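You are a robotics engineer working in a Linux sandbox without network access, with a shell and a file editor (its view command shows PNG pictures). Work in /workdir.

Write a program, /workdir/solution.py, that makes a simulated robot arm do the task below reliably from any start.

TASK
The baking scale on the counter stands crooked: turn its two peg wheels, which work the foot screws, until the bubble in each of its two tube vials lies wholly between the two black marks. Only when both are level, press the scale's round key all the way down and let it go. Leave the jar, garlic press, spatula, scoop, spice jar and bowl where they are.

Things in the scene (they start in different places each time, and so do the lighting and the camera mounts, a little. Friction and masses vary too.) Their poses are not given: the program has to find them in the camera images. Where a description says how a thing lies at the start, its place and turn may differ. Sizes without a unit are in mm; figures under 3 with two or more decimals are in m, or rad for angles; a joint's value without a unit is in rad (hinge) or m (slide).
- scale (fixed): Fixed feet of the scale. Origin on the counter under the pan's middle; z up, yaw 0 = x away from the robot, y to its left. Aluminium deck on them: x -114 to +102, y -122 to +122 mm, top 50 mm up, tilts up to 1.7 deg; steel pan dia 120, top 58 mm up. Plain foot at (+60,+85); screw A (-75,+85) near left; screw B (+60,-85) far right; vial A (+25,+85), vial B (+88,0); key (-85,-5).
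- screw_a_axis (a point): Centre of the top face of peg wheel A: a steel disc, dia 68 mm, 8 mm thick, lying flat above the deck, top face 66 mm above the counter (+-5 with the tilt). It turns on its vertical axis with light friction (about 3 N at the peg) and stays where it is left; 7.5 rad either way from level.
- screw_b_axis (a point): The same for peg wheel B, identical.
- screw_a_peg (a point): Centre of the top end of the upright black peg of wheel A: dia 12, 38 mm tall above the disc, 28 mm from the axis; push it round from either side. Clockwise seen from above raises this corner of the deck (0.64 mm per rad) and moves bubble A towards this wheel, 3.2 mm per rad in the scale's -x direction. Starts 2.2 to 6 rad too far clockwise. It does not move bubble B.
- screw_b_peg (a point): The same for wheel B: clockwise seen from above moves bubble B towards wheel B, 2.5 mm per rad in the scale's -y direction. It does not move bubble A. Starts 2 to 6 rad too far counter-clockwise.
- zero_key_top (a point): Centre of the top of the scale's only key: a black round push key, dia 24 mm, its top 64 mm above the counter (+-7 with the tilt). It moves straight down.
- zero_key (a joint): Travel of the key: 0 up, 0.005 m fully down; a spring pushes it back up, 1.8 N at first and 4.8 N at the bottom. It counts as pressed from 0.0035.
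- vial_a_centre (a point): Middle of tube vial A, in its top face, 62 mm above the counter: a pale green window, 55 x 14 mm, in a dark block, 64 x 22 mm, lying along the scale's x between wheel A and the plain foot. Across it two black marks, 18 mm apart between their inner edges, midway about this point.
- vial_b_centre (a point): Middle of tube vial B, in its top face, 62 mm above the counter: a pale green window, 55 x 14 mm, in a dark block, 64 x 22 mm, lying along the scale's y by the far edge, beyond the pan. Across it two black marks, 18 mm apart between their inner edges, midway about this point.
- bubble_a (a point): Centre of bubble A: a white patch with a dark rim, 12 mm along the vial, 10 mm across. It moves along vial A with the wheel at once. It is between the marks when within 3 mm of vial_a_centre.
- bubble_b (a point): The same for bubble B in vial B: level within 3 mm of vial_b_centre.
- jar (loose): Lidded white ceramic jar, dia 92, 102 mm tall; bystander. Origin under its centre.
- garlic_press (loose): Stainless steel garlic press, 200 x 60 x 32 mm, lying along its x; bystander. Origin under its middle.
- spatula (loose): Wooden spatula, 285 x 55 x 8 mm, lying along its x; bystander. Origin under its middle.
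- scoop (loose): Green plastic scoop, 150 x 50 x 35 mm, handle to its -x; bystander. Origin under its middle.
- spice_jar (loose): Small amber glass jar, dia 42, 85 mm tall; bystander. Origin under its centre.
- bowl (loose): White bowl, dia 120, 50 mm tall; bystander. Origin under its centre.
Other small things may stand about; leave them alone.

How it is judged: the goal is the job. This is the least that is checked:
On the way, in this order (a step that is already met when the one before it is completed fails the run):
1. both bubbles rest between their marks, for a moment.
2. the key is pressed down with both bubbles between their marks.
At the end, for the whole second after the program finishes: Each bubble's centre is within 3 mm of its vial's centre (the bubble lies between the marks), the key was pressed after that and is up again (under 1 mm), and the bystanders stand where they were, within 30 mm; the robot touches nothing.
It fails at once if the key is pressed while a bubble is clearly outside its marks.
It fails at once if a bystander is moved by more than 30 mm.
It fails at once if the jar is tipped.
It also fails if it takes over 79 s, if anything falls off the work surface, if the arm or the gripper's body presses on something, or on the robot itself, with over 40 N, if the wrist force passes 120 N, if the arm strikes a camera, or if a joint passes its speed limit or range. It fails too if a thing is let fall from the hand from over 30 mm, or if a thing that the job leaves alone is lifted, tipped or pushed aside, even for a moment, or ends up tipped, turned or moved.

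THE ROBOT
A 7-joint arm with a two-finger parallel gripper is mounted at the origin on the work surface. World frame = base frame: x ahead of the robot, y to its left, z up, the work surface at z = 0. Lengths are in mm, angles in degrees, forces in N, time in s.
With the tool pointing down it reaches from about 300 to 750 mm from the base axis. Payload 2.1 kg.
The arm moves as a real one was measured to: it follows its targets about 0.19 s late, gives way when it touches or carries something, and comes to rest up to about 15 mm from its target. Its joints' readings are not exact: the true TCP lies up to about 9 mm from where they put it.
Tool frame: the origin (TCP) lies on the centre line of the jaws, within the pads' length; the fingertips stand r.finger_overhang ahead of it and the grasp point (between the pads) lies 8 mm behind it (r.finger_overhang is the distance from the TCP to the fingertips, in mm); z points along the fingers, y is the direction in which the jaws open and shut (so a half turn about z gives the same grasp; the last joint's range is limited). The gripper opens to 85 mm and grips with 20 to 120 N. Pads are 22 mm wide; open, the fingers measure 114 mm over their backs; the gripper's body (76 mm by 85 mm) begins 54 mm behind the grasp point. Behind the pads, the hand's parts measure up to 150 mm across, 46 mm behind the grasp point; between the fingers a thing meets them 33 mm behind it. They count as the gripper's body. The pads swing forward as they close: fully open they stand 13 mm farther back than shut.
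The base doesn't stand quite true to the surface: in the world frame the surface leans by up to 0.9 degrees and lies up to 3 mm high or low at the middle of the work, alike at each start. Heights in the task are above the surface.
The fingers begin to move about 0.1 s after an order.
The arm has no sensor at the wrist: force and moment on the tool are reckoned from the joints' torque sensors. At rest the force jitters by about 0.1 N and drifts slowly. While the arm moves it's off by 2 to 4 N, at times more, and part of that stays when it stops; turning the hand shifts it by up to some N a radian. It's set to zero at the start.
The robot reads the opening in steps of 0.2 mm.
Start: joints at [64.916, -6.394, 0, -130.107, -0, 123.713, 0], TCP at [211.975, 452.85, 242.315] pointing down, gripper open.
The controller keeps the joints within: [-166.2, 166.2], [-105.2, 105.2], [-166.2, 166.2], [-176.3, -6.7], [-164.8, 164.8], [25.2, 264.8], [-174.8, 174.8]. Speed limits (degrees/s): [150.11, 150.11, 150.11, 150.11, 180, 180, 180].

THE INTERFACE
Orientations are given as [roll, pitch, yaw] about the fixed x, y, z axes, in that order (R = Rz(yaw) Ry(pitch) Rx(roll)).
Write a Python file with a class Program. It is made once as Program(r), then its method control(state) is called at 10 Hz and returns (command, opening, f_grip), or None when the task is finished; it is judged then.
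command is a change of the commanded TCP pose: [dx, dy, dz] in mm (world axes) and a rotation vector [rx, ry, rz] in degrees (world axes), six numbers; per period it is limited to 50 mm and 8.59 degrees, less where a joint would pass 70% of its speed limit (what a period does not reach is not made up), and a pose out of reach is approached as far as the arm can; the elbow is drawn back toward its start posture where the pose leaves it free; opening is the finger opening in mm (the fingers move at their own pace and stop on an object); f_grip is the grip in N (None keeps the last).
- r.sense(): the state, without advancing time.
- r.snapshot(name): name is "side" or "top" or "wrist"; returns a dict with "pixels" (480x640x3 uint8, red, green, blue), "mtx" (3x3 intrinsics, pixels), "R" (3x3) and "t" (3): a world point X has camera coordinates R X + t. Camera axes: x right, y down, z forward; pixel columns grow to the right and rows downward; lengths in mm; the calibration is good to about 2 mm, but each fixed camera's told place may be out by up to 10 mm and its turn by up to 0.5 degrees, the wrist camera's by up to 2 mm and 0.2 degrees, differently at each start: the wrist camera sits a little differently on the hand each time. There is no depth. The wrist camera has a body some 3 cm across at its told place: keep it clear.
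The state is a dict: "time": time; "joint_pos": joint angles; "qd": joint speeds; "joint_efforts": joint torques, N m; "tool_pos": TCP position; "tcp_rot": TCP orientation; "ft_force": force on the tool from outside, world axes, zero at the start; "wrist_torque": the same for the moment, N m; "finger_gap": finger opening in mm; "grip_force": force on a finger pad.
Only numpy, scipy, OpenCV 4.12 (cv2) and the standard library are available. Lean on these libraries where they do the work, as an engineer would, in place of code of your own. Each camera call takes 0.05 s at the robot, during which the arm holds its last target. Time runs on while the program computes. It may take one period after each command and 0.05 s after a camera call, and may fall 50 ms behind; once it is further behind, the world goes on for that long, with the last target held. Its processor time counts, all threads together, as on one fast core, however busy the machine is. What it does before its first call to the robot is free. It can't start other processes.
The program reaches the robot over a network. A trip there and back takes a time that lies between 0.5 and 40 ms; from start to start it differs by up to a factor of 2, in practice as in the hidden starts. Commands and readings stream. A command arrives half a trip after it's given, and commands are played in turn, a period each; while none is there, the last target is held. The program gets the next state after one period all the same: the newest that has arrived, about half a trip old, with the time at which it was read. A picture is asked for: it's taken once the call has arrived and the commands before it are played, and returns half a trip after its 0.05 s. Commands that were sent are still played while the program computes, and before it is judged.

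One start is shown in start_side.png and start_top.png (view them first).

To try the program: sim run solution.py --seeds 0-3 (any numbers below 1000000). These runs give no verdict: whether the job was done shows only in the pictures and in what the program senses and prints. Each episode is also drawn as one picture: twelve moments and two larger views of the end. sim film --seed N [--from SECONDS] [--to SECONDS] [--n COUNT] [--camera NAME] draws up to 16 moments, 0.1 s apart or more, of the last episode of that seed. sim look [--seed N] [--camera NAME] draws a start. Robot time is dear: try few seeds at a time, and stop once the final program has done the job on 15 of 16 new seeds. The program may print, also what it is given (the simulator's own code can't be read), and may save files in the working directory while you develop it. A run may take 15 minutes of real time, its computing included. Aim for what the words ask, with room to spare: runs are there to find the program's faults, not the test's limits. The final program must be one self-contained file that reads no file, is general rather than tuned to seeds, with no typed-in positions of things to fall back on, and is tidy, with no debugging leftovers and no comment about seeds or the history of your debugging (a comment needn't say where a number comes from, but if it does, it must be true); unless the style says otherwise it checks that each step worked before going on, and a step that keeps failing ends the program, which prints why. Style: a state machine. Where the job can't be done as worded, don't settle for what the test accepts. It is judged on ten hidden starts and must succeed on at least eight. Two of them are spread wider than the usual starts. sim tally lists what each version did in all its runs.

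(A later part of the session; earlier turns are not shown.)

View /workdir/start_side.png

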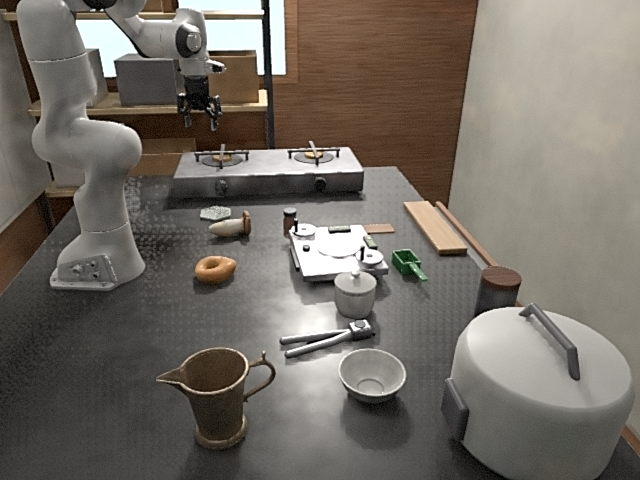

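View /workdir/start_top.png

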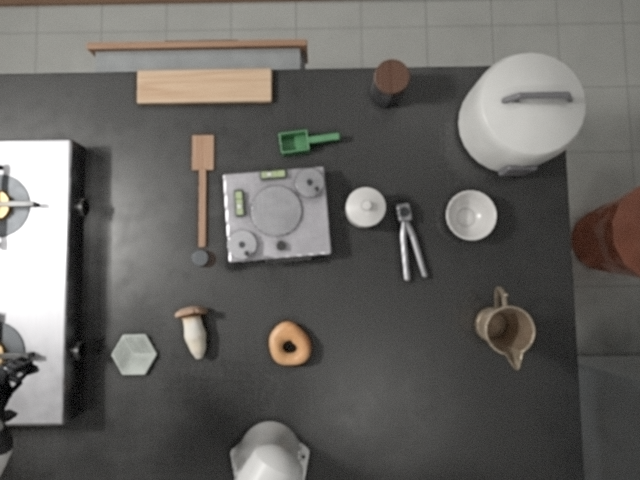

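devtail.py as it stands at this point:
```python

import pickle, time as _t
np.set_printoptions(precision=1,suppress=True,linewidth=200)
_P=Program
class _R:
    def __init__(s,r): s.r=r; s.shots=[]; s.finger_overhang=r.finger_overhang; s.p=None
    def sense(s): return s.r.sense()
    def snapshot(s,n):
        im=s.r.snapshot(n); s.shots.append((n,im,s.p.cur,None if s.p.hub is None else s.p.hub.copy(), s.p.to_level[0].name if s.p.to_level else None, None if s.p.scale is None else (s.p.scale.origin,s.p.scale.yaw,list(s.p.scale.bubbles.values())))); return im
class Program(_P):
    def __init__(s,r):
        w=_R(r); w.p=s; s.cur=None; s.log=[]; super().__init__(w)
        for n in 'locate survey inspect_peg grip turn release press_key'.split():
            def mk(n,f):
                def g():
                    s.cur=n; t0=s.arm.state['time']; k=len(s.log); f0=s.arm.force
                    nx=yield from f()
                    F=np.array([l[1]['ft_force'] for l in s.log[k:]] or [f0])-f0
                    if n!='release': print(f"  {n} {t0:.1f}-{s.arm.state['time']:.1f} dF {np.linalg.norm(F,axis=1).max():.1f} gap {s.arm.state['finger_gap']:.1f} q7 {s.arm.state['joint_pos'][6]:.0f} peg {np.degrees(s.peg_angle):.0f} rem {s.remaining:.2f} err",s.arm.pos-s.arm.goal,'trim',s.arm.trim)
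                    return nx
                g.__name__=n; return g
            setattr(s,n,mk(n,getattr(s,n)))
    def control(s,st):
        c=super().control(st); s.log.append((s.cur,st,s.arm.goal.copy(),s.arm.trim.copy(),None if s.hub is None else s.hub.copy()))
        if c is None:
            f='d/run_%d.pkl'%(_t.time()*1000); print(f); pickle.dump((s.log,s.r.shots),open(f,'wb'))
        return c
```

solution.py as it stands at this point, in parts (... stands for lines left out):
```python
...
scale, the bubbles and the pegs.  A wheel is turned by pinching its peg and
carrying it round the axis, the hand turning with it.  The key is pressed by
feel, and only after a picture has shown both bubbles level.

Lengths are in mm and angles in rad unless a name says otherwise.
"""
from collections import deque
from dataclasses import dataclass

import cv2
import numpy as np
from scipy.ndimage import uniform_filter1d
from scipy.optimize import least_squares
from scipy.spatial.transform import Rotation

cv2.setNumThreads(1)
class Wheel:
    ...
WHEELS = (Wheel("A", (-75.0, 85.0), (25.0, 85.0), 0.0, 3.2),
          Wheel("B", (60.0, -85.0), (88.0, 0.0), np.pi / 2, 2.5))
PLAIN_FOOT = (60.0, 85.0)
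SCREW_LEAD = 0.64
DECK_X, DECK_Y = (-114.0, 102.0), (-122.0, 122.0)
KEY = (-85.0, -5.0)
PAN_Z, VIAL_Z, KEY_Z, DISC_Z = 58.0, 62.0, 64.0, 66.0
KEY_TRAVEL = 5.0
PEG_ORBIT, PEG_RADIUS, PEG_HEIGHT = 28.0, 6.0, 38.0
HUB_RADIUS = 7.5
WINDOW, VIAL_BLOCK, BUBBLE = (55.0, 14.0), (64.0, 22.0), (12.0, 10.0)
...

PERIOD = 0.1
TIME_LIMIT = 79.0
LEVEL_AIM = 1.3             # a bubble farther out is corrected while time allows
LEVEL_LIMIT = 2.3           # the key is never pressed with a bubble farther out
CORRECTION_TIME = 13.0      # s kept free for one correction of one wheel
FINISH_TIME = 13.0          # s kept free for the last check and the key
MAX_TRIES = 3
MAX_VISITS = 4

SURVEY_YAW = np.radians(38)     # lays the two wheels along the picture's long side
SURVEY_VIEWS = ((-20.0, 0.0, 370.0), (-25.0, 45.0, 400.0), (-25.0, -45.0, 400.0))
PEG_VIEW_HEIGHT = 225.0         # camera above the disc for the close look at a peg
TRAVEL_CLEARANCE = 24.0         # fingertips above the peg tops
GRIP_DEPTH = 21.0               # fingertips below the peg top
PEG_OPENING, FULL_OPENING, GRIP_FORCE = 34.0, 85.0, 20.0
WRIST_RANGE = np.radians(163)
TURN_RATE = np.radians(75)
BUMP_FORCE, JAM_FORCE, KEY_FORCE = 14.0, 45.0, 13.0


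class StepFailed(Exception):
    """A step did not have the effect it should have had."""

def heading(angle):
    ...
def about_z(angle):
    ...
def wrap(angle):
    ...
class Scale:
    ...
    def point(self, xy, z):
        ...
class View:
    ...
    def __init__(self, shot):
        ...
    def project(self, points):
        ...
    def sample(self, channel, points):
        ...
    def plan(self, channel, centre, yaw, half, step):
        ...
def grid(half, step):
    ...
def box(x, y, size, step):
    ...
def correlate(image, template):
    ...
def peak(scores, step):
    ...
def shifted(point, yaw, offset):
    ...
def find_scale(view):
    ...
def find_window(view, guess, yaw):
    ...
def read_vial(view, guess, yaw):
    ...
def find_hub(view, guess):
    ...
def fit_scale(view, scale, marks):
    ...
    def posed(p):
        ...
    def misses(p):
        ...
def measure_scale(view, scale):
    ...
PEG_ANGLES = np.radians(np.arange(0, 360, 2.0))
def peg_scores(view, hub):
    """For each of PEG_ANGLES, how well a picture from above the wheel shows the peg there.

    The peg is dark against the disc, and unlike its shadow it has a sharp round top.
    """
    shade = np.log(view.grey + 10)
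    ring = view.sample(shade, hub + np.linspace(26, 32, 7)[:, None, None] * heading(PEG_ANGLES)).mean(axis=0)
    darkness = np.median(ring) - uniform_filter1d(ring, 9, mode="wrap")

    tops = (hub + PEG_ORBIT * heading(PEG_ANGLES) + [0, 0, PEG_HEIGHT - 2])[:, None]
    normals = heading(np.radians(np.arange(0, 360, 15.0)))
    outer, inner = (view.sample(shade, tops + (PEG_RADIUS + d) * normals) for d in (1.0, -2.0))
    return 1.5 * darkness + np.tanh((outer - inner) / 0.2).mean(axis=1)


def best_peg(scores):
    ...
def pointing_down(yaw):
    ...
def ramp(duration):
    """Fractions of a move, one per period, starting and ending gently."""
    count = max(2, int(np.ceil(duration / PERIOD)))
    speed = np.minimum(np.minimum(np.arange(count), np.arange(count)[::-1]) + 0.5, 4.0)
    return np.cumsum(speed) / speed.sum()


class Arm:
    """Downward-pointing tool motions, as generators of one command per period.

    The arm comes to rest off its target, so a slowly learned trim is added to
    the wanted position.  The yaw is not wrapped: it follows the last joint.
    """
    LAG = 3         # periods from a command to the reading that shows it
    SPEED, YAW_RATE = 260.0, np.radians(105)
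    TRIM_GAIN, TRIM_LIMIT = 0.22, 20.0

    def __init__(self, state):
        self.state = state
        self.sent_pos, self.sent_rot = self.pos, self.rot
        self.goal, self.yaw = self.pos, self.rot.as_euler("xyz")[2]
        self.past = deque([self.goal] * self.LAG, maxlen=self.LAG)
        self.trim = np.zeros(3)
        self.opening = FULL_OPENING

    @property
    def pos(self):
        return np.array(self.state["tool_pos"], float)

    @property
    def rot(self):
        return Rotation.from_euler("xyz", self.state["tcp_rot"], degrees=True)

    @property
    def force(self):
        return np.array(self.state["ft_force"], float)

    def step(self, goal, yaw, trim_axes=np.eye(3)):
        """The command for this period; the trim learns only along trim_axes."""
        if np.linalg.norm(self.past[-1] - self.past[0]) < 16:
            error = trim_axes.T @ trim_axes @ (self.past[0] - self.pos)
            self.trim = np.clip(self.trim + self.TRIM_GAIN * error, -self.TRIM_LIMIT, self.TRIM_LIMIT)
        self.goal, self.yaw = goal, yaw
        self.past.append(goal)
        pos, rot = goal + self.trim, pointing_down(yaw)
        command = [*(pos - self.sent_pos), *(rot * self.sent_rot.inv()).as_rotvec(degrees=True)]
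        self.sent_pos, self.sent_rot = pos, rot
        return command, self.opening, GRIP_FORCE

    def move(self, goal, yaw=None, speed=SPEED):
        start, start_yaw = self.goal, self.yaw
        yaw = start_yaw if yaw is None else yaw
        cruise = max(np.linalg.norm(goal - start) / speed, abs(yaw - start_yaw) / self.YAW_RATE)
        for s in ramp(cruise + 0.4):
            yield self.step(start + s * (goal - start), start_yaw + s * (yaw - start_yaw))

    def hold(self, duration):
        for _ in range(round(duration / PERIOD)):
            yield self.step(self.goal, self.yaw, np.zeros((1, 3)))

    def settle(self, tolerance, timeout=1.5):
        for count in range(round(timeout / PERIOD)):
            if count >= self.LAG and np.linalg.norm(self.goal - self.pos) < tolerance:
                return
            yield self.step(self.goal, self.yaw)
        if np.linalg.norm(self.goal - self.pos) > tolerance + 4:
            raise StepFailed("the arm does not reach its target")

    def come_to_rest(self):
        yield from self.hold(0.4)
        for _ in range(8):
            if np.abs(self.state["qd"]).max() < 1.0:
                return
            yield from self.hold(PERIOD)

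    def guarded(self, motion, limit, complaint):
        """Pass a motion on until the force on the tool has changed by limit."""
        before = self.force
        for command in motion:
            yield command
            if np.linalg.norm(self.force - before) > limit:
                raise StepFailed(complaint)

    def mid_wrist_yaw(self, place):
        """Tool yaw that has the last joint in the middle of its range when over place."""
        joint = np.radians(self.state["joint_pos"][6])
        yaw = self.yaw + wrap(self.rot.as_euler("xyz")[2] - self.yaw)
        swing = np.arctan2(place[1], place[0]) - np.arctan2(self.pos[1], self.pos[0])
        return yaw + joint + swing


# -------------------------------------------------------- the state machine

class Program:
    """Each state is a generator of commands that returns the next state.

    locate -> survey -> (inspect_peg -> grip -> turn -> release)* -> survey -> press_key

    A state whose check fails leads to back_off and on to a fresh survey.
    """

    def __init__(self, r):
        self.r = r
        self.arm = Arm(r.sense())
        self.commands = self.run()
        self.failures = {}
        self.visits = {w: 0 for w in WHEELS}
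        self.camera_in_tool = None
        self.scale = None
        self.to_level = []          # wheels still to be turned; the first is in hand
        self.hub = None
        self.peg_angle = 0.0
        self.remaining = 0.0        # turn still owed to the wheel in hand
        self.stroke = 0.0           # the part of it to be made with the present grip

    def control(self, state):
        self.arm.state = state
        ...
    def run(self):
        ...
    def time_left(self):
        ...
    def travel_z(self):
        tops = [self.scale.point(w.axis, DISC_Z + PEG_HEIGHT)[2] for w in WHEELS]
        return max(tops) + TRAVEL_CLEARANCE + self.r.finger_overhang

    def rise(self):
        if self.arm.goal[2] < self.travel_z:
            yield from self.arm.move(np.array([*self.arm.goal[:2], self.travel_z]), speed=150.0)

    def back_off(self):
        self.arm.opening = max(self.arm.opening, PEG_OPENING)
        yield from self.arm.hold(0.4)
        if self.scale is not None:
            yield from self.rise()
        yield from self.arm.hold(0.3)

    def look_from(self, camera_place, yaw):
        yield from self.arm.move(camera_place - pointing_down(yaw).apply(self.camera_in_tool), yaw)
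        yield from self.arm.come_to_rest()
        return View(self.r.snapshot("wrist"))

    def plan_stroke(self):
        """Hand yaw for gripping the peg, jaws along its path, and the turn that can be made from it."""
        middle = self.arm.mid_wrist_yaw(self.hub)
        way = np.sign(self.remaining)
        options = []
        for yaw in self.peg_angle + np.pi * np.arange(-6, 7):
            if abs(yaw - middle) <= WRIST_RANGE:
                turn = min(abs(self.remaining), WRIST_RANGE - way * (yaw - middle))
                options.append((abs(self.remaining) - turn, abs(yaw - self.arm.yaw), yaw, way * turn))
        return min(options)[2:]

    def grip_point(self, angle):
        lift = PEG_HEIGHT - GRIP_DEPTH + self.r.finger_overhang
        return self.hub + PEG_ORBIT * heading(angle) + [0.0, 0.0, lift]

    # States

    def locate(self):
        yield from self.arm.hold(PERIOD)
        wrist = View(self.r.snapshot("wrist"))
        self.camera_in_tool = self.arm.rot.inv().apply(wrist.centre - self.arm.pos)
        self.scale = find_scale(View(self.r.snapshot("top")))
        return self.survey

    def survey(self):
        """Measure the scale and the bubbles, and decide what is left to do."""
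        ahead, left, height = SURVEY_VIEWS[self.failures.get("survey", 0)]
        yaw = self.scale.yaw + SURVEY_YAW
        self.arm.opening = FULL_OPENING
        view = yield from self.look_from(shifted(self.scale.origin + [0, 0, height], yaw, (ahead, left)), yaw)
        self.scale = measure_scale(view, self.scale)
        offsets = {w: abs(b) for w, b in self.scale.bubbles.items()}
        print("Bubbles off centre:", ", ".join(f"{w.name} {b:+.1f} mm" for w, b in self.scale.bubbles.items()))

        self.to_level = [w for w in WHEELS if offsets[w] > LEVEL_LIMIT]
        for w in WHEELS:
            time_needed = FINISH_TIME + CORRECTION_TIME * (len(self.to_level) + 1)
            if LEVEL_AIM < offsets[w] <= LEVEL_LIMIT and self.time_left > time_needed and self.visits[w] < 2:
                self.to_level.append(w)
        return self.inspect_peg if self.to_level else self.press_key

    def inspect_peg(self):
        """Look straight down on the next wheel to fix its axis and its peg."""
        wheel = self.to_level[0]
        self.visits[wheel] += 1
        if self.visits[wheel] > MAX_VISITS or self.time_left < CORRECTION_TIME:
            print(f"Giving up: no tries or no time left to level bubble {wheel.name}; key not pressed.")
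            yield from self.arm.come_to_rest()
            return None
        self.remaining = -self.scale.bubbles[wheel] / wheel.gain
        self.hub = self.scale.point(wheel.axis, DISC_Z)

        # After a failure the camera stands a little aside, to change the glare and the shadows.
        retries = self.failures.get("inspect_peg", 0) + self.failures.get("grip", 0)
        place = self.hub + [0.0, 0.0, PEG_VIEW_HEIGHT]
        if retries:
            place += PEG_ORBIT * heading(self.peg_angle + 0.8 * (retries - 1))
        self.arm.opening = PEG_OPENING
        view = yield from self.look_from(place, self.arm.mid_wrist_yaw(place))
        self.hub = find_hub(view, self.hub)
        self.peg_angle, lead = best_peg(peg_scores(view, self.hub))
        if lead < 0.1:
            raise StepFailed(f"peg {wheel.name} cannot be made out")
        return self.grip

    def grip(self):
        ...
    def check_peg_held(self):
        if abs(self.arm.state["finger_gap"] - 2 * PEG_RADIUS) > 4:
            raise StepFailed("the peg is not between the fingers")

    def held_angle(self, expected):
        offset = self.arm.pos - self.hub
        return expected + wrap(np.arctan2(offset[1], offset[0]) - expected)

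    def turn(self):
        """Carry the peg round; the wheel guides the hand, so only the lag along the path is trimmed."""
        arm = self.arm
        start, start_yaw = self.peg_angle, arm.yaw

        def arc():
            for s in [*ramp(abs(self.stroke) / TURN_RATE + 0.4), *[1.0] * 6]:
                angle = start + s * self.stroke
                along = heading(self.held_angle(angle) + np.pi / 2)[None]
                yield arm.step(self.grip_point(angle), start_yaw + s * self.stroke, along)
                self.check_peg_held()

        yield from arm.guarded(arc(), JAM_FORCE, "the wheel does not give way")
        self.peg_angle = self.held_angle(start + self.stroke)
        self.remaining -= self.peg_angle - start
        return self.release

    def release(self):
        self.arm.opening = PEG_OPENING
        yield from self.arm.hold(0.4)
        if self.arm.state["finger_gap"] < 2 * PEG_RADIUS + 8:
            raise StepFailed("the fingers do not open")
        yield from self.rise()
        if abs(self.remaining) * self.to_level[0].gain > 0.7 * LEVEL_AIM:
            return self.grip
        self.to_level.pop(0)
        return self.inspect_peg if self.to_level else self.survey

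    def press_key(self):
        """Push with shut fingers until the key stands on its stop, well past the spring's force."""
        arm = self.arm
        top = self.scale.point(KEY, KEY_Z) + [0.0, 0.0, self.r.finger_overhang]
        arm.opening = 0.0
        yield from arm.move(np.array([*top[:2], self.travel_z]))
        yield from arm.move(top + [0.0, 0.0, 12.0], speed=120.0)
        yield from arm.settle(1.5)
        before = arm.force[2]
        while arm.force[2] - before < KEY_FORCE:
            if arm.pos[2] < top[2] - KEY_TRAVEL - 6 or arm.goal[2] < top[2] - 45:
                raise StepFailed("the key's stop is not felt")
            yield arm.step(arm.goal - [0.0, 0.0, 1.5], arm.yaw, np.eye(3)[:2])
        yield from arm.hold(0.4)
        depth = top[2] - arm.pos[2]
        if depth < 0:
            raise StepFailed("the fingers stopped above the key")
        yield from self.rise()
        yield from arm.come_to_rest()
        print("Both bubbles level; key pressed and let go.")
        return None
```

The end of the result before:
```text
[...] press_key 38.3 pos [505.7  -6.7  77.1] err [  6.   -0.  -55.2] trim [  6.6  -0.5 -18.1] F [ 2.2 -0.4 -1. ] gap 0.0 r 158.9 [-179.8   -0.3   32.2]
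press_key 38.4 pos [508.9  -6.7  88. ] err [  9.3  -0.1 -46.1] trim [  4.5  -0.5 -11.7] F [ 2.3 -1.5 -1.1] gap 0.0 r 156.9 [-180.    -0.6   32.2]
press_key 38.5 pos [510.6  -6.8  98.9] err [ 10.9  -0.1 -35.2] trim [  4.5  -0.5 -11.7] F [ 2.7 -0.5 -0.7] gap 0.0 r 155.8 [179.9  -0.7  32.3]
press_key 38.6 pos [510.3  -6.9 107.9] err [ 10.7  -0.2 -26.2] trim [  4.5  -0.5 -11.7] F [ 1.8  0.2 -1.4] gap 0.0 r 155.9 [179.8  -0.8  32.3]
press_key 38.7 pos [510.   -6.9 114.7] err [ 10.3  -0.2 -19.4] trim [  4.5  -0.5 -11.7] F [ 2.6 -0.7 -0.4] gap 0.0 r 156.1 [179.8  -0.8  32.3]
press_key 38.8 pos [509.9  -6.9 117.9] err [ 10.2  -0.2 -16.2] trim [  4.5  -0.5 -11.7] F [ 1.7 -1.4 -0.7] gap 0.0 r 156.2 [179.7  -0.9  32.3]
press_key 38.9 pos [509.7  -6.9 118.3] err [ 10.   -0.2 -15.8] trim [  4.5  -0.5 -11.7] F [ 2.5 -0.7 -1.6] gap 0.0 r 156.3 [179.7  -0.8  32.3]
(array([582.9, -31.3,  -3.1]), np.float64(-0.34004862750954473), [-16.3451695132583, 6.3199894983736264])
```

```bash
cd /workdir; python3 - <<'E'
s=open('solution.py').read()
def rep(a,b):
    global s
    assert s.count(a)==1,a
    s=s.replace(a,b)
def between(a,b,new):
    global s
    i=s.index(a); j=s.index(b,i); s=s[:i]+new+s[j:]
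rep('''    def step(self, goal, yaw, trim_axes=np.eye(3)):
        """The command for this period; the trim learns only along trim_axes."""
        if np.linalg.norm(self.past[-1] - self.past[0]) < 16:
            error = trim_axes.T @ trim_axes @ (self.past[0] - self.pos)
''','''    def step(self, goal, yaw, learn=(1, 1, 1)):
        """The command for this period; the trim learns at low speed, on the axes marked in learn."""
        if np.linalg.norm(self.past[-1] - self.past[0]) < 16:
            error = (self.past[0] - self.pos) * learn
''')
rep("self.yaw, np.zeros((1, 3)))","self.yaw, learn=(0, 0, 0))")
rep("arm.yaw, np.eye(3)[:2])","arm.yaw, learn=(1, 1, 0))")
rep("0.22, 20.0","0.22, 12.0")
rep('''    def settle(self''','''    def relax(self):
        """Stop pushing on whatever is touched, so that the arm will not spring when it comes free."""
        self.goal, self.trim = self.pos, np.zeros(3)
        self.past.extend([self.goal] * self.LAG)
        yield from self.hold(0.3)

    def settle(self''')
rep('''    def back_off(self):
''','''    def back_off(self):
        yield from self.arm.relax()
''')
between("    def turn(self):","    def press_key",'''    def turn(self):
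        """Carry the peg round.  The wheel guides the hand; a lead along the path makes up for friction."""
        arm = self.arm
        start, start_yaw = self.peg_angle, arm.yaw
        arm.trim = np.zeros(3)

        def arc():
            turns = [*ramp(abs(self.stroke) / TURN_RATE + 0.4) * self.stroke, *[self.stroke] * 12]
            due = deque([0.0] * arm.LAG, maxlen=arm.LAG)
            lead = 0.0
            for turn in turns:
                behind = PEG_ORBIT * (start + due[0] - self.held_angle(start + due[0]))
                if due[0] == self.stroke and abs(behind) < 1.0:
                    return
                lead = np.clip(lead + arm.TRIM_GAIN * behind, -arm.TRIM_LIMIT, arm.TRIM_LIMIT)
                due.append(turn)
                goal = self.grip_point(start + turn) + lead * heading(start + turn + np.pi / 2)
                yield arm.step(goal, start_yaw + turn, learn=(0, 0, 0))
                self.check_peg_held()

        self.key_pressed = False
        yield from arm.guarded(arc(), JAM_FORCE, "the wheel does not give way")
        self.peg_angle = self.held_angle(start + self.stroke)
        if abs(self.peg_angle - start - self.stroke) > 0.5:
            raise StepFailed("the wheel did not follow")
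        self.regrip = abs(self.remaining - self.stroke) > 0.15
        self.remaining -= self.peg_angle - start
        return self.release

    def release(self):
        yield from self.arm.relax()
        self.arm.opening = PEG_OPENING
        yield from self.arm.hold(0.4)
        if self.arm.state["finger_gap"] < 2 * PEG_RADIUS + 8:
            raise StepFailed("the fingers do not open")
        yield from self.rise()
        if self.regrip:
            return self.grip
        self.to_level.pop(0)
        return self.inspect_peg if self.to_level else self.survey

''')
rep("with the present grip\n","with the present grip\n        self.regrip = False         # whether the wrist's range cut that stroke short\n        self.key_pressed = False    # since the last turn of a wheel\n")
between("        depth = top[2]","XXXX" if 0 else '        print("Both',"""        if top[2] - arm.pos[2] < 1.0:
            raise StepFailed("the fingers stopped before the key was down")
        self.key_pressed = True
        yield from arm.relax()
        yield from self.rise()
        if self.time_left > SURVEY_TIME:
            return self.survey
        yield from arm.come_to_rest()
""")
s=s[:s.index('        print("Both')]+'''        print("Done: key pressed and let go; no time for a last look at the bubbles.")
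        return None
'''
rep('''if offsets[w] > LEVEL_LIMIT]
''','''if offsets[w] > LEVEL_LIMIT]
        if self.key_pressed and not self.to_level:
            print("Done: both bubbles level, key pressed and let go.")
            return None
''')
rep("MAX_TRIES = 3","SURVEY_TIME = 6.0           # s needed for a last look after the key\nMAX_TRIES = 3")
rep("-> survey -> press_key\n","-> survey -> press_key -> survey\n")
open('solution.py','w').write(s)
E
cat > p.py <<'E'
from solution import *
import pickle,glob,sys
tiles=[]
for f in sorted(glob.glob('d/run*'))[-int(sys.argv[1]):]:
    log,sh=pickle.load(open(f,'rb'))
    for n,im,cur,hub,w,sc in sh:
        if cur!='inspect_peg': continue
        v=View(im)
        try: h=find_hub(v,hub)
        except StepFailed: h=hub; print('nohub')
        S=peg_scores(v,h); a,l=best_peg(S); i='AB'.index(w)
        print(f[-9:],w,'dh',(h-hub).round(1),'peg %.0f'%np.degrees(a),'level at %.0f'%np.degrees(wrap(a-sc[1]-sc[2][i]/WHEELS[i].gain)),'score %.2f lead %.2f'%(S.max(),l))
        p=cv2.resize(im['pixels'],None,fx=1.5,fy=1.5)
        for q in v.project(h+28*heading(a)+[0,0,36]+6*heading(np.arange(0,6.28,.8))): cv2.circle(p,tuple((q*1.5+.25).round().astype(int)),1,(255,0,0),-1)
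        t=cv2.getRectSubPix(p,(240,240),tuple(v.project(h)*1.5)); cv2.putText(t,'%.2f'%l,(3,15),0,.5,(255,255,0)); tiles.append(t)
tiles+=[tiles[0]*0]*(-len(tiles)%6)
cv2.imwrite('m.png',np.vstack([np.hstack(tiles[i:i+6]) for i in range(0,len(tiles),6)])[...,::-1])
E
cat solution.py devtail.py > dev.py; sim run dev.py --seeds 5,13,15,16 | grep -v locate; python3 p.py 6
```

View /workdir/m.png

```text
seed 5: ran (49.1 s, 0.07 s of it while the program computed)
  peaks (forces smoothed over 0.04 s; joint_speed as a share of its limit): {'wrist_N': 15.08, 'joint_speed': 0.47}
  printed:
    Bubbles off centre: A -7.1 mm, B +11.8 mm
      survey 0.1-4.1 dF 2.4 gap 85.1 q7 -32 peg 0 rem 0.00 err [ 0.4  2.1 -4.5] trim [-0.  0.  0.]
      inspect_peg 4.1-6.2 dF 3.1 gap 33.9 q7 0 peg 222 rem 2.22 err [-0.8 -0.4 -0.5] trim [-0.3 -1.4  3.1]
      grip 6.2-9.6 dF 8.8 gap 11.0 q7 -27 peg 222 rem 2.22 err [ 1.   0.5 -0.2] trim [ 6.4 -0.2  0.3]
      turn 9.6-12.9 dF 12.3 gap 11.0 q7 -150 peg 353 rem -0.07 err [ 2.3  6.3 -2.5] trim [0. 0. 0.]
      inspect_peg 14.4-17.6 dF 4.5 gap 33.9 q7 -30 peg 258 rem -4.70 err [-1.2  2.6  2.2] trim [-1.   0.9  5.7]
      grip 17.6-21.4 dF 3.0 gap 11.0 q7 -100 peg 258 rem -4.70 err [ 1.9 -0.7  1.2] trim [ 8.5 -2.3  1. ]
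      turn 21.4-26.3 dF 6.8 gap 11.0 q7 141 peg 17 rem -0.50 err [ 2.3 15.9  4.3] trim [0. 0. 0.]
      grip 27.8-33.5 dF 5.2 gap 11.2 q7 -10 peg 17 rem -0.50 err [ 0.9  0.6 -1.8] trim [4.2 1.2 0.4]
      turn 33.5-35.5 dF 4.0 gap 11.2 q7 13 peg -7 rem -0.07 err [ 1.2  9.6 -1.2] trim [0. 0. 0.]
    Bubbles off centre: A -0.1 mm, B -0.2 mm
      survey 37.0-39.3 dF 2.6 gap 85.1 q7 -24 peg -7 rem -0.07 err [3.1 1.3 0.3] trim [-4.3 -0.5  5.9]
      press_key 39.3-46.1 dF 15.4 gap 0.0 q7 -27 peg -7 rem -0.07 err [  5.2  -1.3 -14.5] trim [-1.3  0.3  2. ]
    Bubbles off centre: A -0.1 mm, B -0.2 mm
    Done: both bubbles level, key pressed and let go.
      survey 46.1-47.7 dF 2.3 gap 85.1 q7 -26 peg -7 rem -0.07 err [-4.5 -2.6  1.9] trim [-4.3  1.   5.4]
    d/run_1799214985327.pkl
seed 13: ran (38.79 s, 0.07 s of it while the program computed)
  peaks (forces smoothed over 0.04 s; joint_speed as a share of its limit): {'wrist_N': 14.89, 'joint_speed': 0.45}
  printed:
    Bubbles off centre: A -7.6 mm, B +6.1 mm
      survey 0.1-3.9 dF 3.2 gap 85.1 q7 -27 peg 0 rem 0.00 err [-0.2  1.9 -4.1] trim [-0.  0.  0.]
      inspect_peg 3.9-5.3 dF 2.5 gap 33.9 q7 -0 peg 220 rem 2.39 err [ 2.5  1.1 -2.9] trim [ 0.1 -1.3  2.8]
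      grip 5.3-8.7 dF 5.3 gap 11.0 q7 -16 peg 220 rem 2.39 err [ 0.8  0.8 -0.4] trim [6.1 1.1 0.4]
      turn 8.7-11.2 dF 9.6 gap 11.0 q7 -147 peg 359 rem -0.03 err [-1.7 -0.9 -2.8] trim [0. 0. 0.]
      inspect_peg 12.7-15.9 dF 4.5 gap 33.9 q7 -30 peg 132 rem -2.42 err [-1.8  2.2  2.4] trim [-1.2  0.7  5.7]
      grip 15.9-22.3 dF 4.8 gap 11.0 q7 -132 peg 132 rem -2.42 err [ 1.9  0.8 -2.1] trim [-0.   0.7  3.9]
      turn 22.3-25.8 dF 9.0 gap 11.0 q7 -3 peg -4 rem -0.06 err [ 0.6 11.5 -0.5] trim [0. 0. 0.]
    Bubbles off centre: A +0.0 mm, B +0.1 mm
      survey 27.3-28.9 dF 3.0 gap 85.1 q7 -35 peg -4 rem -0.06 err [2.5 4.2 1.4] trim [-4.1 -1.4  6.1]
      press_key 28.9-35.8 dF 15.5 gap 0.0 q7 -36 peg -4 rem -0.06 err [  5.5  -0.6 -14.5] trim [-1.3  0.1  2. ]
    Bubbles off centre: A +0.0 mm, B -0.0 mm
    Done: both bubbles level, key pressed and let go.
      survey 35.8-37.4 dF 2.2 gap 85.1 q7 -36 peg -4 rem -0.06 err [-4.4 -2.3  1.8] trim [-4.4  0.5  5.4]
    d/run_1799214971061.pkl
seed 15: ran (49.93 s, 0.06 s of it while the program computed)
  peaks (forces smoothed over 0.04 s; joint_speed as a share of its limit): {'wrist_N': 17.6, 'joint_speed': 0.5}
  printed:
    Bubbles off centre: A -13.6 mm, B +14.1 mm
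      survey 0.1-3.9 dF 3.2 gap 85.1 q7 -6 peg 0 rem 0.00 err [ 0.3  0.4 -4.2] trim [-0.  0.  0.]
      inspect_peg 3.9-5.2 dF 2.0 gap 33.9 q7 -1 peg 88 rem 4.25 err [-4.8  0.3 -1.1] trim [-0.2 -0.5  2.9]
      grip 5.2-10.3 dF 5.7 gap 11.0 q7 103 peg 88 rem 4.25 err [ 0.8  0.6 -1.2] trim [3.3 0.9 0.6]
      turn 10.3-14.2 dF 13.2 gap 11.0 q7 -137 peg 333 rem -0.03 err [-11.6  -6.3  -3.8] trim [0. 0. 0.]
      inspect_peg 15.7-18.8 dF 2.7 gap 33.9 q7 -33 peg 288 rem -5.62 err [-2.8  2.5  2.7] trim [-2.   1.   5.6]
      grip 18.8-23.9 dF 3.8 gap 11.0 q7 -131 peg 288 rem -5.62 err [ 1.3 -0.2 -0.4] trim [ 3.1 -2.4  0.6]
      turn 23.9-29.2 dF 8.0 gap 11.0 q7 142 peg 20 rem -0.95 err [ 1.6 17.8  3.1] trim [0. 0. 0.]
      grip 30.7-35.4 dF 4.2 gap 11.0 q7 -10 peg 20 rem -0.95 err [ 1.3 -0.1  1. ] trim [ 7.  -1.6  0.6]
      turn 35.4-36.9 dF 6.0 gap 11.0 q7 37 peg -32 rem -0.03 err [-1.1  3.9  1.9] trim [0. 0. 0.]
    Bubbles off centre: A -0.2 mm, B -0.2 mm
      survey 38.4-40.0 dF 2.1 gap 85.1 q7 4 peg -32 rem -0.03 err [-1.2  2.6  0.7] trim [-3.6 -0.9  6. ]
      press_key 40.0-47.1 dF 17.3 gap 0.0 q7 7 peg -32 rem -0.03 err [  5.   -0.3 -14. ] trim [-1.2  0.1  1.7]
    Bubbles off centre: A -0.4 mm, B -0.4 mm
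    Done: both bubbles level, key pressed and let go.
      survey 47.1-48.6 dF 2.8 gap 85.1 q7 3 peg -32 rem -0.03 err [-4.6  1.1  1.4] trim [-4.   0.3  4.9]
    d/run_1799214992177.pkl
seed 16: ran (59.28 s, 0.06 s of it while the program computed)
  peaks (forces smoothed over 0.04 s; joint_speed as a share of its limit): {'wrist_N': 15.94, 'joint_speed': 0.5}
  printed:
    Bubbles off centre: A -13.8 mm, B +15.3 mm
      survey 0.1-4.2 dF 2.6 gap 85.1 q7 -36 peg 0 rem 0.00 err [ 0.6  2.3 -4.7] trim [-0.  0.  0.]
      inspect_peg 4.2-6.3 dF 2.5 gap 33.9 q7 0 peg 100 rem 4.33 err [-1.1 -0.4 -0.1] trim [-0.5 -1.5  3.2]
      grip 6.3-10.3 dF 6.9 gap 11.0 q7 87 peg 100 rem 4.33 err [ 0.8  0.7 -0.7] trim [6.8 1.4 1.5]
      turn 10.3-14.3 dF 9.5 gap 11.0 q7 -155 peg 349 rem -0.02 err [ -7.6 -10.2  -3.4] trim [0. 0. 0.]
      inspect_peg 15.8-19.1 dF 5.7 gap 33.9 q7 -31 peg 340 rem -6.11 err [-1.2  2.7  2.6] trim [-0.8  0.9  5.8]
      grip 19.1-22.4 dF 6.1 gap 11.0 q7 -11 peg 340 rem -6.11 err [2.2 0.6 1. ] trim [ 8.  -2.1  0.7]
      turn 22.4-25.1 dF 5.4 gap 11.0 q7 133 peg 188 rem -3.46 err [-2.4 -3.8  3.7] trim [0. 0. 0.]
      grip 26.6-32.4 dF 11.3 gap 11.0 q7 -16 peg 188 rem -3.46 err [ 2.   1.5 -0. ] trim [8.6 0.5 0.7]
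      turn 32.4-36.4 dF 12.2 gap 11.0 q7 157 peg 17 rem -0.48 err [-4.5 15.4  2. ] trim [0. 0. 0.]
      grip 37.9-43.5 dF 6.5 gap 11.0 q7 5 peg 17 rem -0.48 err [1.8 0.8 0.8] trim [8.4 1.  0.9]
      turn 43.5-45.5 dF 5.4 gap 11.0 q7 27 peg -8 rem -0.04 err [1.2 5.1 1.2] trim [0. 0. 0.]
    Bubbles off centre: A -0.4 mm, B -0.3 mm
      survey 47.0-49.3 dF 3.4 gap 85.1 q7 -9 peg -8 rem -0.04 err [3.3 1.7 0.6] trim [-4.1  0.   6. ]
      press_key 49.3-56.3 dF 16.0 gap 0.0 q7 -12 peg -8 rem -0.04 err [  5.2  -1.7 -14.6] trim [-1.2  0.3  2. ]
    Bubbles off centre: A -0.3 mm, B -0.3 mm
    Done: both bubbles level, key pressed and let go.
      survey 56.3-57.9 dF 2.5 gap 85.1 q7 -11 peg -8 rem -0.04 err [-4.5 -2.6  1.8] trim [-4.2  1.3  5.3]
    d/run_1799214999948.pkl
seed 5 drawn, picture: /workdir/pics/film_16_5.png
seed 13 drawn, picture: /workdir/pics/film_16_13.png
seed 15 drawn, picture: /workdir/pics/film_16_15.png
seed 16 drawn, picture: /workdir/pics/film_16_16.png
4 run
42804.pkl A dh [-2.   1.8  0. ] peg 196 level at -15 score 1.13 lead 0.76
42804.pkl B dh [-2.8 -1.   0. ] peg 278 level at -11 score 1.94 lead 0.89
44098.pkl A dh [1.5 3.2 0. ] peg 36 level at -12 score 1.10 lead 0.17
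44098.pkl B dh [-4.8  1.8  0. ] peg 116 level at -9 score 1.75 lead 0.96
71061.pkl A dh [0.  3.5 0. ] peg 220 level at -8 score 1.68 lead 0.82
71061.pkl B dh [-3.2  0.   0. ] peg 132 level at -11 score 1.48 lead 0.95
85327.pkl A dh [0.  4.2 0. ] peg 222 level at -12 score 1.93 lead 1.29
85327.pkl B dh [-3.2  0.2  0. ] peg 258 level at -13 score 1.69 lead 1.25
92177.pkl A dh [0.2 3.2 0. ] peg 88 level at -6 score 1.17 lead 0.60
92177.pkl B dh [-4.5  0.2  0. ] peg 288 level at -11 score 2.43 lead 1.96
99948.pkl A dh [0.5 3.2 0. ] peg 100 level at -13 score 0.88 lead 0.35
99948.pkl B dh [-3.2 -0.5  0. ] peg 340 level at -11 score 1.66 lead 0.30
```

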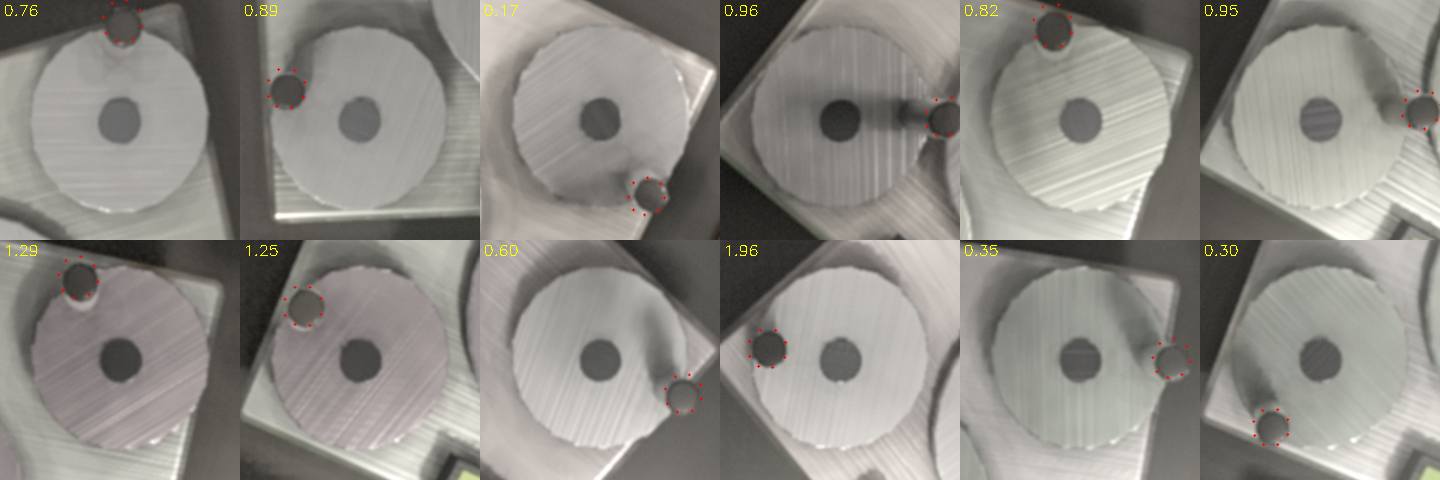

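```bash
cd /workdir; cat > ed.py <<'E'
s=open('solution.py').read()
def rep(a,b):
    global s
    assert s.count(a)==1,a
    s=s.replace(a,b)
def between(a,b,new):
    global s
    i=s.index(a); j=s.index(b,i); s=s[:i]+new+s[j:]
def save(): open('solution.py','w').write(s)
E
python3 - <<'E'
exec(open('ed.py').read())
rep("    SPEED, YAW_RATE = 260.0, np.radians(105)\n","    SPEED, YAW_RATE = 260.0, np.radians(82)     # within what one period's command may hold\n")
between("    def plan_stroke","    def grip_point",'''    def plan_stroke(self):
        """Hand yaw for gripping the peg, and the turn that the wrist's range allows from there.

        The jaws lie along the peg's path, where the fingers reach out least, or
        somewhat askew if that saves taking a new grip.
        """
        middle = self.arm.mid_wrist_yaw(self.hub)
        way = np.sign(self.remaining)
        sure_stroke = 2 * (WRIST_RANGE + MAX_SKEW) - np.pi
        options = []
        for half_turns, skew in product(range(-4, 5), np.linspace(-MAX_SKEW, MAX_SKEW, 13)):
            yaw = wrap(self.peg_angle) + half_turns * np.pi + skew
            if abs(yaw - middle) <= WRIST_RANGE:
                turn = min(abs(self.remaining), WRIST_RANGE - way * (yaw - middle))
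                regrips = np.ceil((abs(self.remaining) - turn - TURN_SLACK) / sure_stroke)
                cost = abs(yaw - self.arm.yaw) + 2 * abs(skew) + 5 * (abs(self.remaining) - turn) * (regrips < 1)
                options.append((regrips, cost, yaw, way * turn))
        return min(options)[2:]

''')
rep("> 0.15\n","> TURN_SLACK\n")
rep("WRIST_RANGE = np.radians(163)\n","WRIST_RANGE, MAX_SKEW = np.radians(162), np.radians(30)\nTURN_SLACK = 0.15               # a smaller rest of a turn is not worth a new grip\n")
rep("import dataclass\n","import dataclass\nfrom itertools import product\n")
rep("        view = yield from self.look_from(place, self.arm.mid_wrist_yaw(place))\n","        wound_back = self.arm.mid_wrist_yaw(place) - np.sign(self.remaining) * np.pi / 2\n        view = yield from self.look_from(place, wound_back)\n")
rep("np.linspace(26, 32, 7)","np.linspace(28, 32.5, 7)")
rep("1.5 * darkness","0.7 * darkness")
save()
s=open('devtail.py').read().replace("q7 {s.arm","yawerr {np.degrees(wrap(s.arm.rot.as_euler('xyz')[2]-s.arm.yaw)):.0f} q7 {s.arm").replace(""" err",s.arm.pos-s.arm.goal,'trim',s.arm.trim)""",'")')
open('devtail.py','w').write(s)
E
python3 p.py 6; cat solution.py devtail.py > dev.py; sim run dev.py --seeds 16,17,20,21,22,23 | grep -v -e locate -e drawn; python3 p.py 6
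```

View /workdir/m.png

```text
42804.pkl A dh [-2.   1.8  0. ] peg 196 level at -15 score 0.70 lead 0.35
42804.pkl B dh [-2.8 -1.   0. ] peg 278 level at -11 score 1.38 lead 0.64
44098.pkl A dh [1.5 3.2 0. ] peg 36 level at -12 score 0.85 lead 0.20
44098.pkl B dh [-4.8  1.8  0. ] peg 116 level at -9 score 1.30 lead 0.47
71061.pkl A dh [0.  3.5 0. ] peg 220 level at -8 score 1.09 lead 0.47
71061.pkl B dh [-3.2  0.   0. ] peg 132 level at -11 score 1.14 lead 0.71
85327.pkl A dh [0.  4.2 0. ] peg 222 level at -12 score 1.44 lead 0.89
85327.pkl B dh [-3.2  0.2  0. ] peg 258 level at -13 score 1.28 lead 0.84
92177.pkl A dh [0.2 3.2 0. ] peg 88 level at -6 score 0.85 lead 0.40
92177.pkl B dh [-4.5  0.2  0. ] peg 288 level at -11 score 1.65 lead 1.17
99948.pkl A dh [0.5 3.2 0. ] peg 100 level at -13 score 0.69 lead 0.25
99948.pkl B dh [-3.2 -0.5  0. ] peg 340 level at -11 score 1.24 lead 0.31
seed 16: ran (51.78 s, 0.06 s of it while the program computed)
  peaks (forces smoothed over 0.04 s; joint_speed as a share of its limit): {'wrist_N': 14.17, 'joint_speed': 0.47}
  printed:
    Bubbles off centre: A -13.8 mm, B +15.3 mm
      survey 0.1-4.2 dF 2.6 gap 85.1 yawerr 0 q7 -36 peg 0 rem 0.00
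      inspect_peg 4.2-7.3 dF 5.0 gap 33.9 yawerr 0 q7 85 peg 100 rem 4.33
      grip 7.3-12.3 dF 2.4 gap 11.0 yawerr 0 q7 94 peg 100 rem 4.33
      turn 12.3-17.3 dF 6.9 gap 11.0 yawerr -0 q7 -151 peg 355 rem -0.12
      inspect_peg 18.8-20.8 dF 3.7 gap 33.9 yawerr 1 q7 -90 peg 338 rem -6.11
      grip 20.8-24.5 dF 3.7 gap 11.0 yawerr -1 q7 -157 peg 338 rem -6.11
      turn 24.5-30.4 dF 10.5 gap 11.0 yawerr 0 q7 157 peg 19 rem -0.54
      grip 31.9-35.1 dF 8.4 gap 11.2 yawerr -1 q7 138 peg 19 rem -0.54
      turn 35.1-36.4 dF 8.9 gap 11.2 yawerr 1 q7 163 peg -8 rem -0.07
    Bubbles off centre: A -0.3 mm, B -0.1 mm
      survey 37.9-42.1 dF 4.9 gap 85.1 yawerr -1 q7 -30 peg -8 rem -0.07
      press_key 42.1-48.9 dF 15.6 gap 0.0 yawerr -0 q7 -34 peg -8 rem -0.07
    Bubbles off centre: A -0.3 mm, B -0.1 mm
    Done: both bubbles level, key pressed and let go.
      survey 48.9-50.4 dF 2.9 gap 85.1 yawerr 1 q7 -34 peg -8 rem -0.07
    d/run_1799215140206.pkl
seed 17: ran (48.92 s, 0.06 s of it while the program computed)
  peaks (forces smoothed over 0.04 s; joint_speed as a share of its limit): {'wrist_N': 15.14, 'joint_speed': 0.45}
  printed:
    Bubbles off centre: A -9.1 mm, B +11.6 mm
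      survey 0.1-4.5 dF 2.8 gap 85.1 yawerr 0 q7 -39 peg 0 rem 0.00
    inspect_peg: peg A cannot be made out
    Bubbles off centre: A -9.2 mm, B +11.7 mm
      survey 8.8-11.3 dF 4.0 gap 85.1 yawerr -1 q7 -38 peg 180 rem 2.85
      inspect_peg 11.3-13.8 dF 3.7 gap 33.9 yawerr 1 q7 82 peg 178 rem 2.87
      grip 13.8-17.8 dF 4.6 gap 11.0 yawerr -1 q7 7 peg 178 rem 2.87
      turn 17.8-20.6 dF 8.2 gap 11.0 yawerr -2 q7 -154 peg 344 rem -0.03
      inspect_peg 22.1-24.1 dF 2.4 gap 33.9 yawerr 1 q7 -90 peg 250 rem -4.67
      grip 24.1-28.3 dF 5.2 gap 11.0 yawerr -1 q7 -106 peg 250 rem -4.67
      turn 28.3-33.5 dF 9.9 gap 11.0 yawerr 0 q7 157 peg -8 rem -0.17
    Bubbles off centre: A -0.2 mm, B +0.2 mm
      survey 35.0-39.2 dF 4.0 gap 85.1 yawerr -1 q7 -36 peg -8 rem -0.17
      press_key 39.2-46.0 dF 15.3 gap 0.0 yawerr -0 q7 -41 peg -8 rem -0.17
    Bubbles off centre: A -0.1 mm, B +0.2 mm
    Done: both bubbles level, key pressed and let go.
      survey 46.0-47.5 dF 3.8 gap 85.1 yawerr 1 q7 -39 peg -8 rem -0.17
    d/run_1799215137670.pkl
seed 20: ran (49.53 s, 0.06 s of it while the program computed)
  peaks (forces smoothed over 0.04 s; joint_speed as a share of its limit): {'wrist_N': 15.44, 'joint_speed': 0.44}
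  printed:
    Bubbles off centre: A -11.0 mm, B +14.7 mm
      survey 0.1-4.0 dF 2.8 gap 85.1 yawerr -0 q7 -41 peg 0 rem 0.00
      inspect_peg 4.0-7.2 dF 5.9 gap 33.9 yawerr 0 q7 84 peg 152 rem 3.45
      grip 7.2-11.0 dF 3.8 gap 11.0 yawerr -1 q7 45 peg 152 rem 3.45
      turn 11.0-15.3 dF 8.0 gap 11.0 yawerr -1 q7 -153 peg 355 rem -0.11
      inspect_peg 16.8-18.7 dF 4.5 gap 33.9 yawerr 1 q7 -88 peg 338 rem -5.89
      grip 18.7-22.4 dF 5.5 gap 11.0 yawerr -1 q7 -159 peg 338 rem -5.89
      turn 22.4-28.4 dF 10.7 gap 11.0 yawerr 0 q7 157 peg 18 rem -0.31
      grip 29.9-32.9 dF 5.3 gap 11.2 yawerr -0 q7 150 peg 18 rem -0.31
      turn 32.9-34.0 dF 5.6 gap 11.2 yawerr 1 q7 164 peg 4 rem -0.07
    Bubbles off centre: A -0.6 mm, B -0.0 mm
      survey 35.5-39.8 dF 7.6 gap 85.1 yawerr -1 q7 -38 peg 4 rem -0.07
      press_key 39.8-46.7 dF 16.6 gap 0.0 yawerr -0 q7 -43 peg 4 rem -0.07
    Bubbles off centre: A -0.4 mm, B -0.0 mm
    Done: both bubbles level, key pressed and let go.
      survey 46.7-48.2 dF 1.4 gap 85.1 yawerr 1 q7 -41 peg 4 rem -0.07
    d/run_1799215139476.pkl
seed 21: ran (53.71 s, 0.06 s of it while the program computed)
  peaks (forces smoothed over 0.04 s; joint_speed as a share of its limit): {'wrist_N': 14.44, 'joint_speed': 0.46}
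  printed:
    Bubbles off centre: A -8.7 mm, B +13.7 mm
      survey 0.1-4.1 dF 2.5 gap 85.1 yawerr -0 q7 -15 peg 0 rem 0.00
    inspect_peg: peg A cannot be made out
    Bubbles off centre: A -8.9 mm, B +13.9 mm
      survey 8.0-10.1 dF 2.8 gap 85.1 yawerr -1 q7 -14 peg 168 rem 2.73
      inspect_peg 10.1-12.3 dF 2.3 gap 33.9 yawerr 0 q7 81 peg 168 rem 2.78
      grip 12.3-17.1 dF 3.3 gap 11.0 yawerr -1 q7 27 peg 168 rem 2.78
      turn 17.1-19.9 dF 5.6 gap 11.0 yawerr -2 q7 -132 peg 328 rem -0.00
      inspect_peg 21.4-23.2 dF 1.7 gap 33.9 yawerr 1 q7 -87 peg 282 rem -5.55
      grip 23.2-26.9 dF 2.6 gap 11.0 yawerr -1 q7 -115 peg 282 rem -5.55
      turn 26.9-32.2 dF 10.3 gap 11.0 yawerr 0 q7 158 peg 14 rem -0.87
      grip 33.7-38.9 dF 6.0 gap 11.2 yawerr -1 q7 -21 peg 14 rem -0.87
      turn 38.9-41.2 dF 5.1 gap 11.2 yawerr 1 q7 23 peg -34 rem -0.04
    Bubbles off centre: A +0.0 mm, B -0.4 mm
      survey 42.7-44.3 dF 1.9 gap 85.1 yawerr -1 q7 -14 peg -34 rem -0.04
      press_key 44.3-50.9 dF 15.5 gap 0.0 yawerr 0 q7 -13 peg -34 rem -0.04
    Bubbles off centre: A -0.1 mm, B -0.5 mm
    Done: both bubbles level, key pressed and let go.
      survey 50.9-52.4 dF 2.7 gap 85.1 yawerr -1 q7 -14 peg -34 rem -0.04
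    d/run_1799215146571.pkl
seed 22: ran (39.23 s)
  peaks (forces smoothed over 0.04 s; joint_speed as a share of its limit): {'wrist_N': 14.13, 'joint_speed': 0.45}
  printed:
    Bubbles off centre: A -12.0 mm, B +5.7 mm
      survey 0.1-4.0 dF 2.1 gap 85.1 yawerr -0 q7 -52 peg 0 rem 0.00
      inspect_peg 4.0-7.4 dF 3.2 gap 33.9 yawerr 0 q7 84 peg 152 rem 3.74
      grip 7.4-11.0 dF 3.1 gap 11.0 yawerr -1 q7 56 peg 152 rem 3.74
      turn 11.0-15.5 dF 6.3 gap 11.0 yawerr -1 q7 -158 peg 375 rem -0.16
      inspect_peg 17.0-18.9 dF 2.0 gap 33.9 yawerr 1 q7 -89 peg 134 rem -2.27
      grip 18.9-23.2 dF 4.7 gap 11.0 yawerr -1 q7 -134 peg 134 rem -2.27
      turn 23.2-26.6 dF 8.6 gap 11.0 yawerr 1 q7 -11 peg 8 rem -0.07
    Bubbles off centre: A -0.1 mm, B -0.0 mm
      survey 28.1-29.7 dF 2.1 gap 85.1 yawerr -1 q7 -50 peg 8 rem -0.07
      press_key 29.7-36.4 dF 15.6 gap 0.0 yawerr -0 q7 -57 peg 8 rem -0.07
    Bubbles off centre: A -0.2 mm, B -0.1 mm
    Done: both bubbles level, key pressed and let go.
      survey 36.4-37.9 dF 2.8 gap 85.1 yawerr 1 q7 -52 peg 8 rem -0.07
    d/run_1799215202727.pkl
seed 23: ran (43.64 s, 0.08 s of it while the program computed)
  peaks (forces smoothed over 0.04 s; joint_speed as a share of its limit): {'wrist_N': 15.17, 'joint_speed': 0.48}
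  printed:
    Bubbles off centre: A -14.4 mm, B +6.9 mm
      survey 0.1-3.9 dF 3.1 gap 85.1 yawerr -0 q7 -5 peg 0 rem 0.00
    inspect_peg: peg A cannot be made out
    Bubbles off centre: A -14.5 mm, B +6.9 mm
      survey 7.7-9.7 dF 3.8 gap 85.1 yawerr -1 q7 -7 peg 64 rem 4.50
      inspect_peg 9.7-11.8 dF 4.0 gap 33.9 yawerr 1 q7 82 peg 64 rem 4.52
      grip 11.8-15.2 dF 6.0 gap 11.0 yawerr 1 q7 136 peg 64 rem 4.52
      turn 15.2-20.2 dF 10.5 gap 11.0 yawerr -1 q7 -125 peg 319 rem 0.07
      inspect_peg 21.8-23.4 dF 3.7 gap 33.9 yawerr 1 q7 -86 peg 124 rem -2.76
      grip 23.4-27.2 dF 3.5 gap 11.0 yawerr -1 q7 -128 peg 124 rem -2.76
      turn 27.2-31.0 dF 7.9 gap 11.0 yawerr 1 q7 22 peg -30 rem -0.07
    Bubbles off centre: A -0.6 mm, B +0.2 mm
      survey 32.5-34.1 dF 3.3 gap 85.1 yawerr -1 q7 -7 peg -30 rem -0.07
      press_key 34.1-40.8 dF 16.7 gap 0.0 yawerr 0 q7 -4 peg -30 rem -0.07
    Bubbles off centre: A -0.6 mm, B +0.2 mm
    Done: both bubbles level, key pressed and let go.
      survey 40.8-42.3 dF 1.8 gap 85.1 yawerr -1 q7 -7 peg -30 rem -0.07
    d/run_1799215210420.pkl
6 run
37670.pkl A dh [2.5 4.8 0. ] peg 180 level at -9 score 0.78 lead 0.07
37670.pkl A dh [2.  5.2 0. ] peg 178 level at -10 score 1.23 lead 0.55
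37670.pkl B dh [-2.  -0.8  0. ] peg 250 level at -10 score 0.68 lead 0.29
39476.pkl A dh [0.2 3.8 0. ] peg 152 level at -21 score 1.39 lead 1.04
39476.pkl B dh [-2.8 -0.5  0. ] peg 338 level at -10 score 1.52 lead 1.18
40206.pkl A dh [-0.2  1.8  0. ] peg 100 level at -13 score 0.66 lead 0.27
40206.pkl B dh [-3.8  0.5  0. ] peg 338 level at -13 score 1.22 lead 0.81
46571.pkl A dh [2.2 3.5 0. ] peg 168 level at -14 score 0.85 lead 0.02
46571.pkl A dh [2.2 4.  0. ] peg 168 level at -11 score 1.14 lead 0.36
46571.pkl B dh [-3.2 -1.   0. ] peg 282 level at -15 score 1.45 lead 1.14
02727.pkl A dh [0.5 2.8 0. ] peg 152 level at -14 score 1.31 lead 0.90
02727.pkl B dh [-3.  0.  0.] peg 134 level at -16 score 1.50 lead 1.15
10420.pkl A dh [1.2 1.5 0. ] peg 64 level at -13 score 0.54 lead 0.08
10420.pkl A dh [1.8 1.5 0. ] peg 64 level at -12 score 1.15 lead 0.54
10420.pkl B dh [-5.2  0.5  0. ] peg 124 level at -9 score 1.21 lead 0.95
```

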